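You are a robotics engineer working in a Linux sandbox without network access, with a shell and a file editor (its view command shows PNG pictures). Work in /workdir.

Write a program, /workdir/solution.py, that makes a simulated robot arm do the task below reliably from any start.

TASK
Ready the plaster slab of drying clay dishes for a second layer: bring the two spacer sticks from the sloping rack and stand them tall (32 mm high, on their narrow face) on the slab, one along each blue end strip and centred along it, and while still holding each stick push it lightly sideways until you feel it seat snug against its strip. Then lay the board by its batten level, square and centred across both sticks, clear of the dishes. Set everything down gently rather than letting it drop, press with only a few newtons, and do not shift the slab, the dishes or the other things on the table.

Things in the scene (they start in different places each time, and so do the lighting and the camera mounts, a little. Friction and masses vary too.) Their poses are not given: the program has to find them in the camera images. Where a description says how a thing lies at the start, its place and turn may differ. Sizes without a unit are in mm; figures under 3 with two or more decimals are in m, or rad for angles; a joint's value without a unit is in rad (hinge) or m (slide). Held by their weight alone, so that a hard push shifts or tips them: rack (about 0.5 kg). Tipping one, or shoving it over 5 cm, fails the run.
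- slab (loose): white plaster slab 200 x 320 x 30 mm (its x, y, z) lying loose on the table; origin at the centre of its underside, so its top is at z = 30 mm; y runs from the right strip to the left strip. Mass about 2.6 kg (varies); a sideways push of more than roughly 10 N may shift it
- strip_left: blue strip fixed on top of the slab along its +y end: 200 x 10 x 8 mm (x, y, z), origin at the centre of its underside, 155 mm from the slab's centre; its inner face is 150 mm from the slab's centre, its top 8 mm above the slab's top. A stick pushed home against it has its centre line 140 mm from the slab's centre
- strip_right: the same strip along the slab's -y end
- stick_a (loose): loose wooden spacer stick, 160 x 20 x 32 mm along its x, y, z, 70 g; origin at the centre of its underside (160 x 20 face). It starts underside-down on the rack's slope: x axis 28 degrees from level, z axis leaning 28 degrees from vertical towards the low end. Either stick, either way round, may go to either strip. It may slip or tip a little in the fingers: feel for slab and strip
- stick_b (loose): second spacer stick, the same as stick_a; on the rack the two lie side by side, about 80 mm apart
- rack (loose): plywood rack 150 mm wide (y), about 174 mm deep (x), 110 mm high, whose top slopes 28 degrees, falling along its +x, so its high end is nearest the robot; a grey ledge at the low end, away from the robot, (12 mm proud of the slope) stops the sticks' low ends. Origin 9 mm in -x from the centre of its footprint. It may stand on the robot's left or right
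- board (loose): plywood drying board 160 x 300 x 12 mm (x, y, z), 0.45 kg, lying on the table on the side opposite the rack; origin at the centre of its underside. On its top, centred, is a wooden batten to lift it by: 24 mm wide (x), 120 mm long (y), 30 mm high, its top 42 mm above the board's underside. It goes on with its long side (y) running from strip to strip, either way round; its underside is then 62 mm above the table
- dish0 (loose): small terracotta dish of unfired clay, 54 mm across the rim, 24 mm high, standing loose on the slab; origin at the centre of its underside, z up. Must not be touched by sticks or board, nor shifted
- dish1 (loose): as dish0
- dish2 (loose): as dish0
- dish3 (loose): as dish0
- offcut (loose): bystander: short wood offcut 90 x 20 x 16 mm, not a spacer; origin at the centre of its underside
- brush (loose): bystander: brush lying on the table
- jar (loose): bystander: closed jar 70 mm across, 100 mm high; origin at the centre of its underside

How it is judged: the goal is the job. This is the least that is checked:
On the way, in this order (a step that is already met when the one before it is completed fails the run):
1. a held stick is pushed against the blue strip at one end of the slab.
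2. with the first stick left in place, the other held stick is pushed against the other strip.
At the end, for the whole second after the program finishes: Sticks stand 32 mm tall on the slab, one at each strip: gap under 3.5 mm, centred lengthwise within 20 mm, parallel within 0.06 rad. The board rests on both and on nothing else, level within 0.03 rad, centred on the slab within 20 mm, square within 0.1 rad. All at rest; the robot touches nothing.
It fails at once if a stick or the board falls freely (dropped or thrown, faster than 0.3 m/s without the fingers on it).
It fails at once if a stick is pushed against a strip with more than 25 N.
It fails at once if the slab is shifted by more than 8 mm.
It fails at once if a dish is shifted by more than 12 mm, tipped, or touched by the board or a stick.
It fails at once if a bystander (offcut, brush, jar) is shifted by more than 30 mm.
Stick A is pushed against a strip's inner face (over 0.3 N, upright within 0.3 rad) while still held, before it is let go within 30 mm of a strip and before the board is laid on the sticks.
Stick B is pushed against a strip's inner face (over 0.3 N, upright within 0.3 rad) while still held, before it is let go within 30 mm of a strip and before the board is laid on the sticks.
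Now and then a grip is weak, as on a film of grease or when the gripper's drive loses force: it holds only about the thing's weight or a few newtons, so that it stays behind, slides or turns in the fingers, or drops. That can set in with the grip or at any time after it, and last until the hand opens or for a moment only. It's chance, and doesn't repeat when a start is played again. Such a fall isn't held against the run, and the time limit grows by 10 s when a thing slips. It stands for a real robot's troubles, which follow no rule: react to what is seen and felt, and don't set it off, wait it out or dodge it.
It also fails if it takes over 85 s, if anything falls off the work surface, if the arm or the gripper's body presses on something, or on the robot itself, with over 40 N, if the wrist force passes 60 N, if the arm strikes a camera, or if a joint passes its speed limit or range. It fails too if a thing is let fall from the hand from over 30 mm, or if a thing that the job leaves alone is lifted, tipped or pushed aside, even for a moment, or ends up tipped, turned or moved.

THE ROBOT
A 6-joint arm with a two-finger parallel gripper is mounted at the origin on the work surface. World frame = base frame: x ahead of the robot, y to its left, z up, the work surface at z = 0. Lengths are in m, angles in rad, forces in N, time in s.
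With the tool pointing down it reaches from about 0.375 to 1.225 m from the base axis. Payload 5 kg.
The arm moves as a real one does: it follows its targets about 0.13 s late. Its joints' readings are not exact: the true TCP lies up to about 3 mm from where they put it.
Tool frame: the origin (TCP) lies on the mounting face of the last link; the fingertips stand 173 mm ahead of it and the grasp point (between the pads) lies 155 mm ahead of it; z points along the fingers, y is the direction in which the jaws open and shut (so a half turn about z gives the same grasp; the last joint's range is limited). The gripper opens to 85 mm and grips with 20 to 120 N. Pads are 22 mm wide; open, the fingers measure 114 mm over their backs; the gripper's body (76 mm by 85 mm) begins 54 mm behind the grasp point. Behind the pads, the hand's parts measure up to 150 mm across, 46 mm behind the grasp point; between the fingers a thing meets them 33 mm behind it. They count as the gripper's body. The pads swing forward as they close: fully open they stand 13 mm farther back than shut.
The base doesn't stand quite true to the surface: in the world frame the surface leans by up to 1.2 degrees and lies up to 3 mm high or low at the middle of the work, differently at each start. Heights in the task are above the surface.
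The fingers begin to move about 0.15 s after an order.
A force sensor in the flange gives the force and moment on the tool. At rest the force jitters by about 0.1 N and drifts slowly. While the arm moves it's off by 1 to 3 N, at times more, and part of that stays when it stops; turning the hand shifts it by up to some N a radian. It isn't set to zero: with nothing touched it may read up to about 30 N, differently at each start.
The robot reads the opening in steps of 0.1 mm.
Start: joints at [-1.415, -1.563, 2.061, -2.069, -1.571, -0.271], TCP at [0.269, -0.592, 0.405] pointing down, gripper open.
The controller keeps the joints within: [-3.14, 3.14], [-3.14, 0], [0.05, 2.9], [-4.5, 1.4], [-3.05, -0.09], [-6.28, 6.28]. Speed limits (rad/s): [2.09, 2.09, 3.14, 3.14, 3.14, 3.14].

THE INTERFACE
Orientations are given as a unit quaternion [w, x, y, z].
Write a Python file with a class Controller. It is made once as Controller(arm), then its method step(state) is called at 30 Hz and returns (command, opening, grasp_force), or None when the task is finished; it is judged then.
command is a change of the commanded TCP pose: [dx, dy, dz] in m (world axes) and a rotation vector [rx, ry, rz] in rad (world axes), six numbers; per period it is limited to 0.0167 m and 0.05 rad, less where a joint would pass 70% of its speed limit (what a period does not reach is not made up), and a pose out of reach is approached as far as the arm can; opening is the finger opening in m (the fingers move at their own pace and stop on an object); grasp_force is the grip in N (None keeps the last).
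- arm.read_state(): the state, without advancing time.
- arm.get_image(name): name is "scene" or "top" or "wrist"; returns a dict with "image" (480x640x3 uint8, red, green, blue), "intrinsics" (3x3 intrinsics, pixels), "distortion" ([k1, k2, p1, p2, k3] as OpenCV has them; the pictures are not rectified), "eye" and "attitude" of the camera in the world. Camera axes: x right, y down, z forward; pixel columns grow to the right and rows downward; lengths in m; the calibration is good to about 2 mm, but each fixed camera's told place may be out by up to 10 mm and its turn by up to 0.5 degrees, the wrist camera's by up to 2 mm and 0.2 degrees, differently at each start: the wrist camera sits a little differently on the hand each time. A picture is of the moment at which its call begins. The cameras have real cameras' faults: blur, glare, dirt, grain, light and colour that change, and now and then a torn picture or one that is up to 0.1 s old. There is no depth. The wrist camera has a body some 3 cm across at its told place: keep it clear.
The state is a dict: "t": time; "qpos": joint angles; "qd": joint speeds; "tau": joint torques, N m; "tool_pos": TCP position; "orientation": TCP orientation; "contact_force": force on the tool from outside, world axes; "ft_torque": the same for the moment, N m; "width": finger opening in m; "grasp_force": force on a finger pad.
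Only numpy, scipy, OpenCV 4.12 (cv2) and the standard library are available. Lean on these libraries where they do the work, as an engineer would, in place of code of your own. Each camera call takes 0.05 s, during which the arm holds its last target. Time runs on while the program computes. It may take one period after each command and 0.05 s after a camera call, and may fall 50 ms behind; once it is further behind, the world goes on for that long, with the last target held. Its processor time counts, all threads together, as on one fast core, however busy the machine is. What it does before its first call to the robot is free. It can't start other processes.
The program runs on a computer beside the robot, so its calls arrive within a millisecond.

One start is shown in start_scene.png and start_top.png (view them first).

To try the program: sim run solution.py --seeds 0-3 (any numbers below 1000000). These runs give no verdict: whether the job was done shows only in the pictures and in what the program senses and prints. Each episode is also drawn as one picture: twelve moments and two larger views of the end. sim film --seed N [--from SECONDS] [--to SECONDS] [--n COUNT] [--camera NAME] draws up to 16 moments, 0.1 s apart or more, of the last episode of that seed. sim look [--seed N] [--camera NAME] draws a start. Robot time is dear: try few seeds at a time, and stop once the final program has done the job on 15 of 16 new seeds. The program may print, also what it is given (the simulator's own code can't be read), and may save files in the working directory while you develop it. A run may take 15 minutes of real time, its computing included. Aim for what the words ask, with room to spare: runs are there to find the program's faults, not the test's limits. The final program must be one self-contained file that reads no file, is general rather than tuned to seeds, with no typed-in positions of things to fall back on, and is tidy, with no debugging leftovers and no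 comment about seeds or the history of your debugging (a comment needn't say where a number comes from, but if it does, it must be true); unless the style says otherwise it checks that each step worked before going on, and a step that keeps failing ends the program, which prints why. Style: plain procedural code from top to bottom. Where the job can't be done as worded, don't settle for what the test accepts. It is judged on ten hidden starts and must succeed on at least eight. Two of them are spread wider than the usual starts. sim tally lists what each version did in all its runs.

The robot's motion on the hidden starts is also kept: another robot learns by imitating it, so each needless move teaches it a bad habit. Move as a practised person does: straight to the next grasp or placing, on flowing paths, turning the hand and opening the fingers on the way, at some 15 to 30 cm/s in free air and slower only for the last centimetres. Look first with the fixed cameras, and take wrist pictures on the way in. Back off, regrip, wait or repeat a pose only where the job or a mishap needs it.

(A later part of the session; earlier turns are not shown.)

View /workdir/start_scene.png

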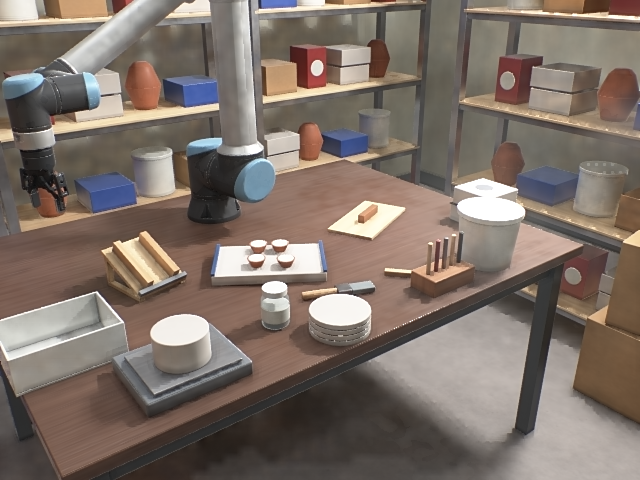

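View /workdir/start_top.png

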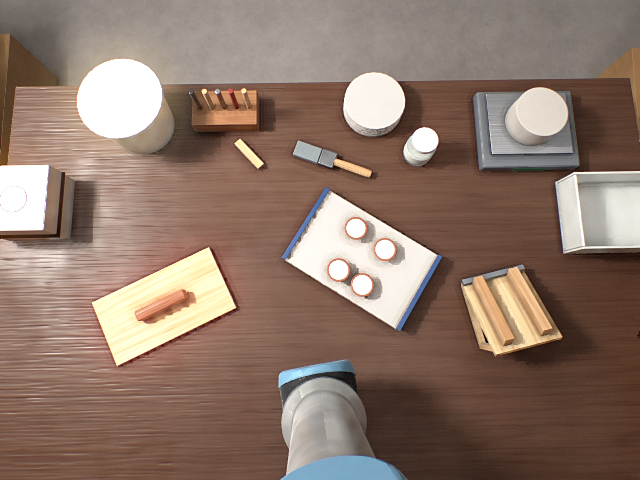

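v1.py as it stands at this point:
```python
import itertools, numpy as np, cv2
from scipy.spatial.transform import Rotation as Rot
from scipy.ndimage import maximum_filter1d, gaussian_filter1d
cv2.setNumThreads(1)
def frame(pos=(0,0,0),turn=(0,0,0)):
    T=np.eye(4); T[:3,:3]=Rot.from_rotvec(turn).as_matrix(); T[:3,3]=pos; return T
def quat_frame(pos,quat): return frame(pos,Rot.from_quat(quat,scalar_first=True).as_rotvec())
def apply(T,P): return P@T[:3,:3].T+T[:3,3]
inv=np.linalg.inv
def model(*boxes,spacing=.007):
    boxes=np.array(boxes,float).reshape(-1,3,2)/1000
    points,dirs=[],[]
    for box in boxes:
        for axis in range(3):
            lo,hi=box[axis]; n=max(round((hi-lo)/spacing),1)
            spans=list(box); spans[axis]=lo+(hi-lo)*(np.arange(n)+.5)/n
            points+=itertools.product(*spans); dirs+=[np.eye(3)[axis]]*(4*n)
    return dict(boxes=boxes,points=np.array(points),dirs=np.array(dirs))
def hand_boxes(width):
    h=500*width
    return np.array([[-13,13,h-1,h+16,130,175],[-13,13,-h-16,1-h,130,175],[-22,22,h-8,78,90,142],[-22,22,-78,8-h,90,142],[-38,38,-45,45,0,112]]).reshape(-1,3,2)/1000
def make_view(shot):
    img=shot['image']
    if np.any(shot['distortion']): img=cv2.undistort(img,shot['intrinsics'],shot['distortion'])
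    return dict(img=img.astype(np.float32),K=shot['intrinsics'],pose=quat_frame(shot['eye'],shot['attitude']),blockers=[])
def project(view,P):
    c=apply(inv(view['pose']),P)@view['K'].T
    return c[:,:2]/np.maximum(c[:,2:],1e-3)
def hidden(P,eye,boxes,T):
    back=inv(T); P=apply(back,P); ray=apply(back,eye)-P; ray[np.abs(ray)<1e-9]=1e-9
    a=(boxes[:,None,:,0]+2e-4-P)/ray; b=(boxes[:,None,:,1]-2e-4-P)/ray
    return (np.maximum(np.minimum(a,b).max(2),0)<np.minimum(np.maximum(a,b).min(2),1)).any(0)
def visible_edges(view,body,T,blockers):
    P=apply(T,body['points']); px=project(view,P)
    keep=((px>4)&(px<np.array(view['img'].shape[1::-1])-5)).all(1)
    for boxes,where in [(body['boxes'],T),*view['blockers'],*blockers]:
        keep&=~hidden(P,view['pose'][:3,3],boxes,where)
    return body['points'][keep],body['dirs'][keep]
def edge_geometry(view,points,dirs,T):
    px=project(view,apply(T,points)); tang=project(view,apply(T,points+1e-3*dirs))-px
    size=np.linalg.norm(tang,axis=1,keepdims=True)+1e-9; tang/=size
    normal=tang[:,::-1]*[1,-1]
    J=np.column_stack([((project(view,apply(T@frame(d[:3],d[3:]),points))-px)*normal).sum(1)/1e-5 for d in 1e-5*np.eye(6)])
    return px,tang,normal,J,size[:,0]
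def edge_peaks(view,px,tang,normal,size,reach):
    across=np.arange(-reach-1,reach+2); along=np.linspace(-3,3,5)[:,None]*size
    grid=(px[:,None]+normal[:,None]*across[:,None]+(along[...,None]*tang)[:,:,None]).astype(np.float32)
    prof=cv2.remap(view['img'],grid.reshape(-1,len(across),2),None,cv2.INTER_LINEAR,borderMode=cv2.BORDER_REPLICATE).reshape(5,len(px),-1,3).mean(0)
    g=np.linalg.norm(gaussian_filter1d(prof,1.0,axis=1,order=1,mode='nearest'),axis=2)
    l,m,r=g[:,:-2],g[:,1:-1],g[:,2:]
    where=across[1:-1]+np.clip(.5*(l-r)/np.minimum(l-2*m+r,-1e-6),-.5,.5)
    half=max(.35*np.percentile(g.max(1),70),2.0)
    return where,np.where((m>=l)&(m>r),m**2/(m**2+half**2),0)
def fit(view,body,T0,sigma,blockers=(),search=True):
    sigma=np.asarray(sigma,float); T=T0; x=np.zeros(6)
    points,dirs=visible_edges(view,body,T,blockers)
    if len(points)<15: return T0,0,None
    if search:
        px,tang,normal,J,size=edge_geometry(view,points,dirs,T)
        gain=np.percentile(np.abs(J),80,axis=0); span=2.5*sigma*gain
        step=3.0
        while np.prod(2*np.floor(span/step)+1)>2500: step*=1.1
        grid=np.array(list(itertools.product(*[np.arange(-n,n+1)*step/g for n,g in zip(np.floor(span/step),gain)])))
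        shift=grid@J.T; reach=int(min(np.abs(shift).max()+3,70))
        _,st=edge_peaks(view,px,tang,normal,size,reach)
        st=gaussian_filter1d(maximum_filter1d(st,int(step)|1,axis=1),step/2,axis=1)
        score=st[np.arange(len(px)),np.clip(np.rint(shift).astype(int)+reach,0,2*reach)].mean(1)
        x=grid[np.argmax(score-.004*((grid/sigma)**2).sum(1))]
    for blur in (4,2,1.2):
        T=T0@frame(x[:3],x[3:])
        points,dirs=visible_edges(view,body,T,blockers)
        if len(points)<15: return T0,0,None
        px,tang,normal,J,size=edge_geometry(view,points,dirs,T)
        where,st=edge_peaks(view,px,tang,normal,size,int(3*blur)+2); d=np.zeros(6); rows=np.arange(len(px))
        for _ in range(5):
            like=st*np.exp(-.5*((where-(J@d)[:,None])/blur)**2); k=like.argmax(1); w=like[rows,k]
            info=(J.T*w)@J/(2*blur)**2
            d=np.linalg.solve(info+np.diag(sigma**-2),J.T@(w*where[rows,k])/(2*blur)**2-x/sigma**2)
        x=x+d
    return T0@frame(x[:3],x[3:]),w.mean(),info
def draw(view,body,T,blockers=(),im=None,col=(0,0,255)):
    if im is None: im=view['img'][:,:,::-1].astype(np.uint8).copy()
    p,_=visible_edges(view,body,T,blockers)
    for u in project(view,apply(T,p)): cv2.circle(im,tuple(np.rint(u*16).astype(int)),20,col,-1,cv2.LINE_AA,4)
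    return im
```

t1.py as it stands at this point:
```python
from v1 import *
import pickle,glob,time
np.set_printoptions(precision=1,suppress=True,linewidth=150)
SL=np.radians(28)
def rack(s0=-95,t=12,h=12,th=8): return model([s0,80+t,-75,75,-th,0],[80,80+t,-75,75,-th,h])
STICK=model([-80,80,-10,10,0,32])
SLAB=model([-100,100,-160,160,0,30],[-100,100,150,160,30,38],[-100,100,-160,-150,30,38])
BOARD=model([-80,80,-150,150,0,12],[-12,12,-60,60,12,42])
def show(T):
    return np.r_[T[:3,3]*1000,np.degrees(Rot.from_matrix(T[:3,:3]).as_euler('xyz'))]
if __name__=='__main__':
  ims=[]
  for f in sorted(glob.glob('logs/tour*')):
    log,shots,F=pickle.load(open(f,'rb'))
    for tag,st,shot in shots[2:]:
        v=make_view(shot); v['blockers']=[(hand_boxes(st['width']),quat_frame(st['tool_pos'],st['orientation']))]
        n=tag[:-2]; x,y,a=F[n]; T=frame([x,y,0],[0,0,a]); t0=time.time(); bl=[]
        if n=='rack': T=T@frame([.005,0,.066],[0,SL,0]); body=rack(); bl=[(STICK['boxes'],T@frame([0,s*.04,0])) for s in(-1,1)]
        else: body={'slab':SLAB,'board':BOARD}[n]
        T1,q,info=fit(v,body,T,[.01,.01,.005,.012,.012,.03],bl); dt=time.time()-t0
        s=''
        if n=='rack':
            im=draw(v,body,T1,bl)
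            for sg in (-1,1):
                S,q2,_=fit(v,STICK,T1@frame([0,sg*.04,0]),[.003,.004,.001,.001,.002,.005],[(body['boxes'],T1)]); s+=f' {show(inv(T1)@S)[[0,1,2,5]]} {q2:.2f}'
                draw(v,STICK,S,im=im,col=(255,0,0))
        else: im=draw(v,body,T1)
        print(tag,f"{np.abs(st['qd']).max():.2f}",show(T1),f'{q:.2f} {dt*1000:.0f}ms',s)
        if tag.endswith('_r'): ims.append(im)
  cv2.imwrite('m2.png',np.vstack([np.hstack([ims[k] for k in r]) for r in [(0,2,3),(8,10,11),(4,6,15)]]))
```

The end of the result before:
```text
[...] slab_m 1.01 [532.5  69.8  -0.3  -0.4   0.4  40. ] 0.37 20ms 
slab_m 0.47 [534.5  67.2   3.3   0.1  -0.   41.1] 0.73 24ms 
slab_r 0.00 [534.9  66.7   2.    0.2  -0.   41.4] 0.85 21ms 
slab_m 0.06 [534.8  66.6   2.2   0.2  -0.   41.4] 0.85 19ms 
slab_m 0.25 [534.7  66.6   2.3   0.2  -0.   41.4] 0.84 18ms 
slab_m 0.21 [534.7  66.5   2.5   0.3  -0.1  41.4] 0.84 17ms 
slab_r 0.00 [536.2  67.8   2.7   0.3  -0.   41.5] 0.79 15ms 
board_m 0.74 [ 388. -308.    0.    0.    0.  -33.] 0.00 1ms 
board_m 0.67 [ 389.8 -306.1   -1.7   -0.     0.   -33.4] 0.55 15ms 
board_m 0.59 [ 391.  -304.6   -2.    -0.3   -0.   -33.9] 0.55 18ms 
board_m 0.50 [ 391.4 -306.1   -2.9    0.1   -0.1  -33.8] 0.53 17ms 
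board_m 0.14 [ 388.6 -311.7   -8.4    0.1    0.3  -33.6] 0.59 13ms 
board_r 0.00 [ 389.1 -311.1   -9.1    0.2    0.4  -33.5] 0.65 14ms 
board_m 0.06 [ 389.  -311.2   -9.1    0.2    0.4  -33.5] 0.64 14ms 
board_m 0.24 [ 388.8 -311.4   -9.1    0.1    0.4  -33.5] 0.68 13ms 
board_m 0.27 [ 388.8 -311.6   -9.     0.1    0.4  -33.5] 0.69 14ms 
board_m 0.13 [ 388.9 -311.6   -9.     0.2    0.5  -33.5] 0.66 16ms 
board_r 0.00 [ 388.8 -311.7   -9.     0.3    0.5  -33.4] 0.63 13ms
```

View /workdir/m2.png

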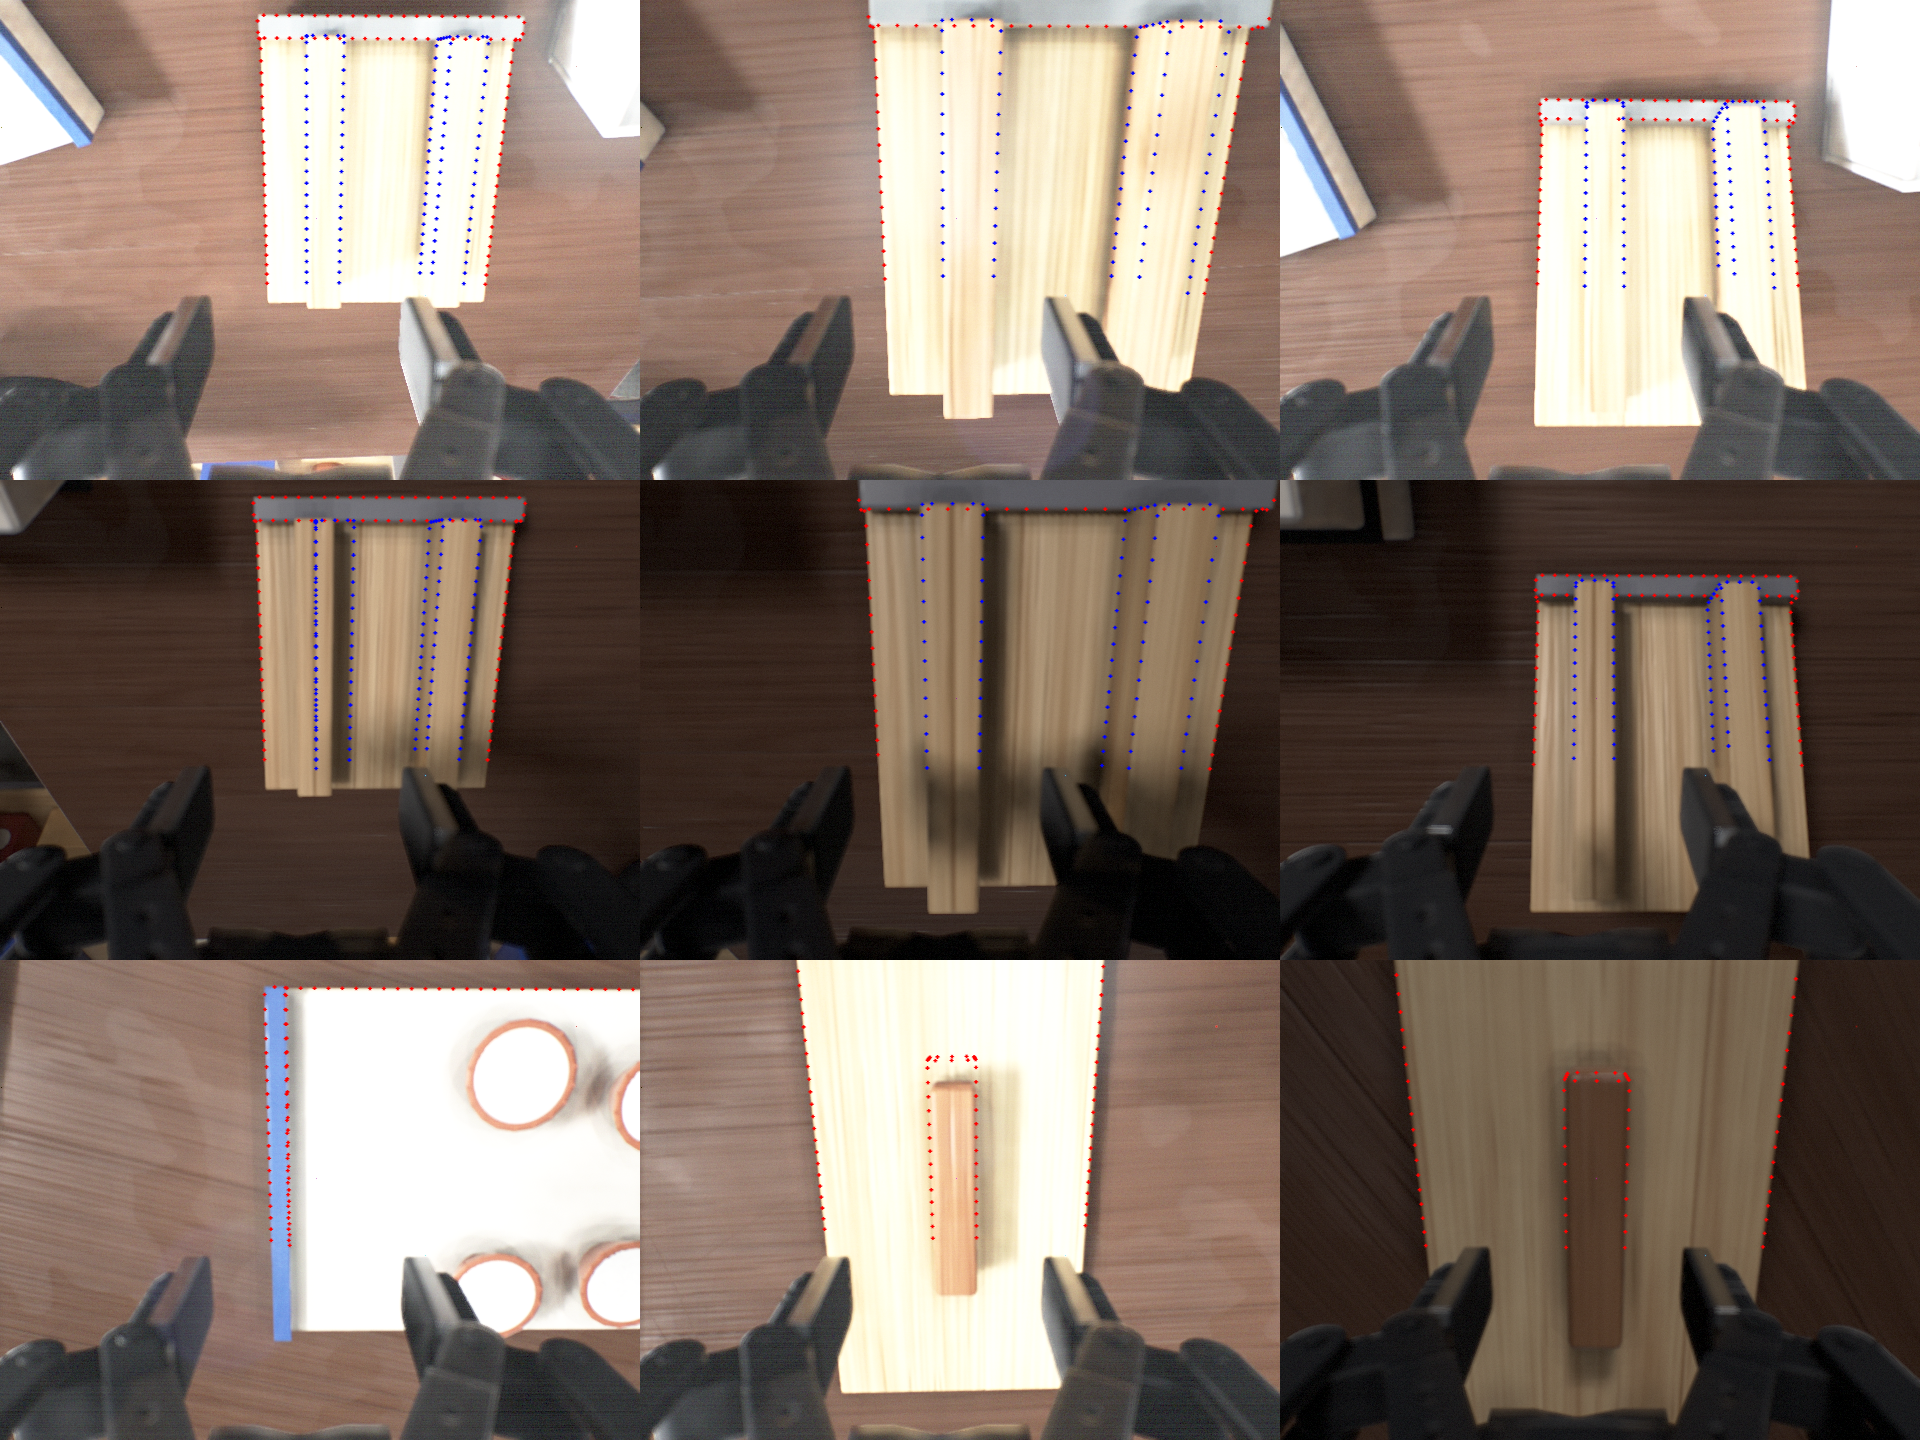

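```bash
cd /workdir; python3 - <<'E'
s=open('v1.py').read()
s=s.replace("[[-13,13,h-1,h+16,130,175],[-13,13,-h-16,1-h,130,175],[-22,22,h-8,78,90,142],[-22,22,-78,8-h,90,142],[-38,38,-45,45,0,112]]","[[-13,13,h-1,h+14,130,175],[-13,13,-h-14,1-h,130,175],[-18,18,h-4,78,90,130],[-18,18,-78,4-h,90,130],[-15,15,-45,45,0,96]]")
open('v1.py','w').write(s)
E
cat > t2.py <<'E'
from t1 import *
V=[]
for f in sorted(glob.glob('logs/tour*')):
    log,shots,F=pickle.load(open(f,'rb'))
    for tag,st,shot in shots[2:]:
        if tag!='rack_r': continue
        v=make_view(shot); v['blockers']=[(hand_boxes(st['width']),quat_frame(st['tool_pos'],st['orientation']))]
        x,y,a=F['rack']; V.append((v,frame([x,y,0],[0,0,a])@frame([.008,0,.066],[0,SL,0])))
for s0 in range(-102,-86,2):
  r=[]
  for v,T in V:
    bl=[(STICK['boxes'],T@frame([0,s*.04,0])) for s in(-1,1)]
    T1,q,_=fit(v,rack(s0),T,[.004,.004,.004,.012,.012,.03],bl); r.append(q)
  print(s0,np.round(np.array(r)*100),np.mean(r))
for t in (8,10,11,12,13,14):
  r=[]
  for v,T in V:
    bl=[(STICK['boxes'],T@frame([0,s*.04,0])) for s in(-1,1)]
    T1,q,_=fit(v,rack(-92,t),T,[.004,.004,.004,.012,.012,.03],bl); r.append(q)
  print(t,np.round(np.array(r)*100),np.mean(r))
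E
OMP_NUM_THREADS=1 python3 t2.py
```

```text
-102 [62. 62. 60. 65. 61. 61. 61. 62.] 0.6170407052141942
-100 [64. 63. 60. 65. 61. 61. 61. 62.] 0.6208187555306243
-98 [64. 64. 60. 65. 63. 63. 62. 62.] 0.6275888850889377
-96 [65. 65. 59. 65. 61. 62. 63. 63.] 0.6284732873858433
-94 [67. 67. 63. 68. 67. 67. 66. 66.] 0.6641266872688971
-92 [72. 71. 67. 76. 70. 70. 70. 71.] 0.7083228459614029
-90 [68. 68. 63. 68. 64. 64. 69. 63.] 0.6586718833097926
-88 [64. 64. 60. 65. 63. 63. 62. 62.] 0.629219094338975
8 [58. 58. 67. 58. 57. 57. 58. 60.] 0.5912313703277049
10 [64. 63. 67. 63. 56. 56. 70. 59.] 0.6218243622296373
11 [69. 69. 67. 71. 64. 64. 69. 64.] 0.671137844881741
12 [72. 71. 67. 76. 70. 70. 70. 71.] 0.7083228459614029
13 [72. 72. 67. 75. 67. 67. 70. 70.] 0.6995322789625993
14 [68. 68. 67. 67. 63. 63. 70. 62.] 0.6609714124248771
```

```bash
cd /workdir; sed -i 's/s0=-95/s0=-92/; s/th=8/th=10/; s/\[.005,0,.066\]/[.004,0,.0668]/; s/\[.01,.01,.005,.012,.012,.03\]/[.01,.01,.006,.012,.012,.03]/' t1.py; sed -i 's/(2\*blur)\*\*2/(.6*blur)**2/g; s/gain=np.percentile(np.abs(J),80,axis=0); span=2.5\*sigma\*gain/gain=np.percentile(np.abs(J),85,axis=0); span=2.5*sigma*gain*[1,1,1,0,0,1]/' v1.py; OMP_NUM_THREADS=1 python3 t1.py
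```

View /workdir/m2.png

```text
rack_m 0.46 [ 425.2 -458.2   79.6   -0.6   27.6   -4.4] 0.45 18ms  [ -4.1 -38.2  -0.7   0.1] 0.34 [-0.  41.9  0.1 -0.2] 0.27
rack_m 0.48 [ 448.5 -457.    60.6   -0.9   25.2   -5.3] 0.57 15ms  [  3.7 -36.7  -0.2   0.1] 0.40 [ 3.2 40.1  0.  -0.1] 0.33
rack_m 0.47 [ 457.8 -456.6   75.    -1.    25.9   -4.3] 0.79 14ms  [ -6.  -35.    1.5   0.6] 0.43 [ 0.9 45.5  2.3  0.2] 0.35
rack_m 0.43 [ 456.5 -453.    70.5   -0.8   25.6   -3.9] 0.80 13ms  [  1.3 -33.5   0.2   0.8] 0.39 [ 1.6 34.8 -0.1  0.6] 0.39
rack_m 0.10 [ 452.6 -453.3   63.6    0.5   28.    -4.1] 0.70 16ms  [  0.6 -37.8  -0.6  -0.1] 0.33 [ 0.3 37.5 -0.1 -0. ] 0.64
rack_r 0.00 [ 452.  -453.5   63.     0.4   28.1   -4.3] 0.72 17ms  [  0.3 -38.3   0.   -0.7] 0.37 [ 0.4 37.5 -0.3 -0. ] 0.69
rack_r 0.00 [ 452.  -453.5   63.     0.5   28.1   -4.3] 0.72 17ms  [  0.3 -38.3  -0.1  -0.7] 0.39 [ 0.4 37.6 -0.3 -0. ] 0.70
rack_m 0.06 [ 451.9 -453.5   63.     0.6   28.1   -4.3] 0.72 17ms  [  0.2 -38.1  -0.1  -1. ] 0.40 [ 0.3 37.6 -0.1  0. ] 0.67
rack_m 0.21 [ 451.7 -453.6   62.9    0.5   28.4   -4.3] 0.73 17ms  [  0.4 -39.1  -0.4   0.1] 0.41 [ 0.3 37.6 -0.3 -0.1] 0.67
rack_m 0.23 [ 451.5 -453.6   62.4    0.2   28.6   -4.3] 0.71 16ms  [  0.2 -39.4   0.3   0.1] 0.41 [-0.  37.4 -0.1 -0. ] 0.69
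rack_m 0.13 [ 451.2 -453.8   62.     0.2   28.5   -4.3] 0.69 15ms  [  0.4 -40.1  -0.9   0.4] 0.41 [ 0.2 37.4 -0.1 -0. ] 0.69
rack_r 0.00 [ 451.2 -453.8   61.8    0.3   28.3   -4.3] 0.66 15ms  [  0.5 -40.4  -0.8   0.1] 0.40 [ 0.2 37.4  0.2 -0.1] 0.72
rack_r 0.00 [ 450.9 -453.2   61.6    0.6   28.2   -4.3] 0.76 15ms  [  3.  -39.2  -0.1  -0.1] 0.42 [ 2.2 37.5  1.3  0. ] 0.68
slab_m 0.37 [522.1 -89.2 -11.8  -0.4  -0.   15.1] 0.51 14ms 
slab_m 0.43 [521.5 -87.   -9.2   1.1  -0.6  14.5] 0.47 16ms 
slab_m 0.48 [520.6 -87.6  -8.2  -0.   -1.5  15.2] 0.50 22ms 
slab_m 0.44 [529.2 -89.5   3.1   0.5  -0.3  15.6] 0.47 18ms 
slab_r 0.00 [525.6 -83.    1.6   0.8  -0.9  14.8] 0.72 19ms 
slab_m 0.06 [525.5 -83.    1.8   0.8  -0.9  14.8] 0.72 21ms 
slab_m 0.24 [525.4 -82.9   1.5   1.2  -0.8  14.8] 0.76 19ms 
slab_m 0.20 [525.3 -82.8   0.8   1.4  -0.6  14.8] 0.73 20ms 
slab_r 0.00 [525.4 -82.7  -0.1   1.5  -0.6  14.8] 0.71 14ms 
board_m 0.72 [566.7 330.8  -2.   -0.1  -0.9  88.6] 0.43 10ms 
board_m 0.71 [572.1 321.4   8.1  -0.2  -1.6  90. ] 0.27 14ms 
board_m 0.65 [575.3 319.5  17.7   1.2  -1.6  88.8] 0.49 20ms 
board_m 0.37 [571.8 322.2  12.4   0.2  -0.3  88.3] 0.47 21ms 
board_r 0.00 [566.6 322.7   5.8   0.1  -0.5  87.9] 0.55 19ms 
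board_m 0.05 [566.5 322.7   5.8   0.2  -0.5  87.9] 0.56 17ms 
board_m 0.19 [566.8 322.9   6.2   0.6   0.1  87.9] 0.51 17ms 
board_m 0.20 [566.8 323.2   6.1   0.5   1.3  87.9] 0.51 13ms 
board_m 0.10 [567.  322.6   5.6   0.4  -0.5  87.9] 0.46 13ms 
board_r 0.00 [568.9 322.5   5.4   0.3  -0.6  87.8] 0.47 12ms 
rack_m 0.41 [437.  471.6  67.5   1.   28.1   0.8] 0.52 13ms  [  3.2 -44.2  -0.2  -0. ] 0.16 [ 0. 40. -0.  0.] 0.00
rack_m 0.35 [437.8 468.4  66.7   0.7  29.7   0. ] 0.47 15ms  [ -4.  -48.2  -0.1   0.3] 0.42 [-1.9 31.9 -1.7 -0.2] 0.47
rack_m 0.38 [438.4 466.7  69.3   2.   28.6   0.5] 0.53 20ms  [ -3.2 -47.6   1.1   0.2] 0.52 [-2.1 33.7 -0.4  0.3] 0.36
rack_m 0.36 [439.8 476.8  71.8   0.1  26.4   0.5] 0.62 18ms  [  0.4 -34.7  -1.5   0.5] 0.40 [ 0.6 36.2 -0.6 -0.2] 0.42
rack_r 0.00 [438.  472.5  68.9   0.6  28.3  -0. ] 0.68 17ms  [ -0.3 -35.6  -1.2  -0. ] 0.73 [-1.  30.7 -1.8  0.3] 0.67
rack_r 0.00 [438.  472.5  68.9   0.6  28.3  -0. ] 0.68 18ms  [ -0.3 -35.6  -1.1  -0. ] 0.73 [-0.9 30.7 -1.7  0.2] 0.67
rack_m 0.05 [438.  472.5  68.9   0.6  28.3  -0. ] 0.69 17ms  [ -0.2 -35.6  -1.1  -0. ] 0.73 [-1.  30.7 -1.5  0.2] 0.65
rack_m 0.20 [438.  472.4  69.3   0.6  28.5  -0. ] 0.73 17ms  [ -0.2 -35.4  -1.4  -0. ] 0.76 [-1.1 30.6 -1.   0.2] 0.65
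rack_m 0.21 [438.1 472.4  69.5   0.6  28.6  -0. ] 0.74 17ms  [ -0.2 -35.6  -2.6  -0. ] 0.63 [-0.3 41.8 -0.2 -0.1] 0.58
rack_m 0.12 [437.7 472.7  69.    0.3  28.5  -0. ] 0.65 15ms  [  0.3 -47.4  -0.1   0.1] 0.53 [ 0.1 41.5  0.4 -0.1] 0.56
rack_r 0.00 [437.5 472.7  68.6   0.4  28.3   0. ] 0.66 13ms  [  0.2 -36.3  -2.    0. ] 0.57 [ 0.2 41.5  0.5 -0.1] 0.55
rack_r 0.00 [438.3 472.5  69.1   0.8  28.2  -0. ] 0.72 16ms  [ -0.  -35.5  -1.3  -0.1] 0.80 [-0.  41.8 -0.1  0. ] 0.51
slab_m 0.91 [535.7  59.9   2.7   1.1   0.9  39.9] 0.56 17ms 
slab_m 0.96 [538.3  64.2   7.6   1.6   0.2  40.8] 0.45 15ms 
slab_m 1.01 [540.5  59.9   0.9   0.1   3.8  40.7] 0.50 23ms 
slab_m 0.47 [534.5  67.5   1.7  -0.2  -0.8  40.8] 0.69 18ms 
slab_r 0.00 [535.1  67.7  -2.6   1.   -1.2  41.4] 0.84 19ms 
slab_m 0.06 [535.   67.6  -2.2   0.9  -1.2  41.4] 0.84 20ms 
slab_m 0.25 [534.9  67.5  -1.4   1.1  -1.3  41.4] 0.83 18ms 
slab_m 0.21 [534.9  67.6  -1.4   1.2  -1.5  41.4] 0.82 17ms 
slab_r 0.00 [541.4  72.9   4.5   1.6  -0.   41.5] 0.83 13ms 
board_m 0.74 [ 393.4 -302.7   -2.5   -0.2   -0.   -33. ] 0.41 7ms 
board_m 0.67 [ 389.1 -305.    -1.9    0.5    0.7  -33.9] 0.62 17ms 
board_m 0.59 [ 390.5 -304.6   -4.    -0.1   -1.6  -34.1] 0.56 16ms 
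board_m 0.50 [ 391.  -305.8   -3.8    0.4   -2.3  -34. ] 0.57 20ms 
board_m 0.14 [ 390.5 -309.    -9.     0.7    0.6  -33.6] 0.61 19ms 
board_r 0.00 [ 389.6 -310.3  -10.     1.3    0.6  -33.5] 0.66 20ms 
board_m 0.06 [ 389.6 -310.2  -10.     1.2    0.6  -33.5] 0.65 18ms 
board_m 0.24 [ 389.3 -310.8   -9.9    0.9    0.6  -33.5] 0.69 18ms 
board_m 0.27 [ 389.  -311.3   -9.5    0.7    0.6  -33.5] 0.60 14ms 
board_m 0.13 [ 389.1 -311.3   -9.4    0.6    0.6  -33.5] 0.64 14ms 
board_r 0.00 [ 388.3 -312.5   -9.5    0.8    0.6  -33.4] 0.61 12ms
```

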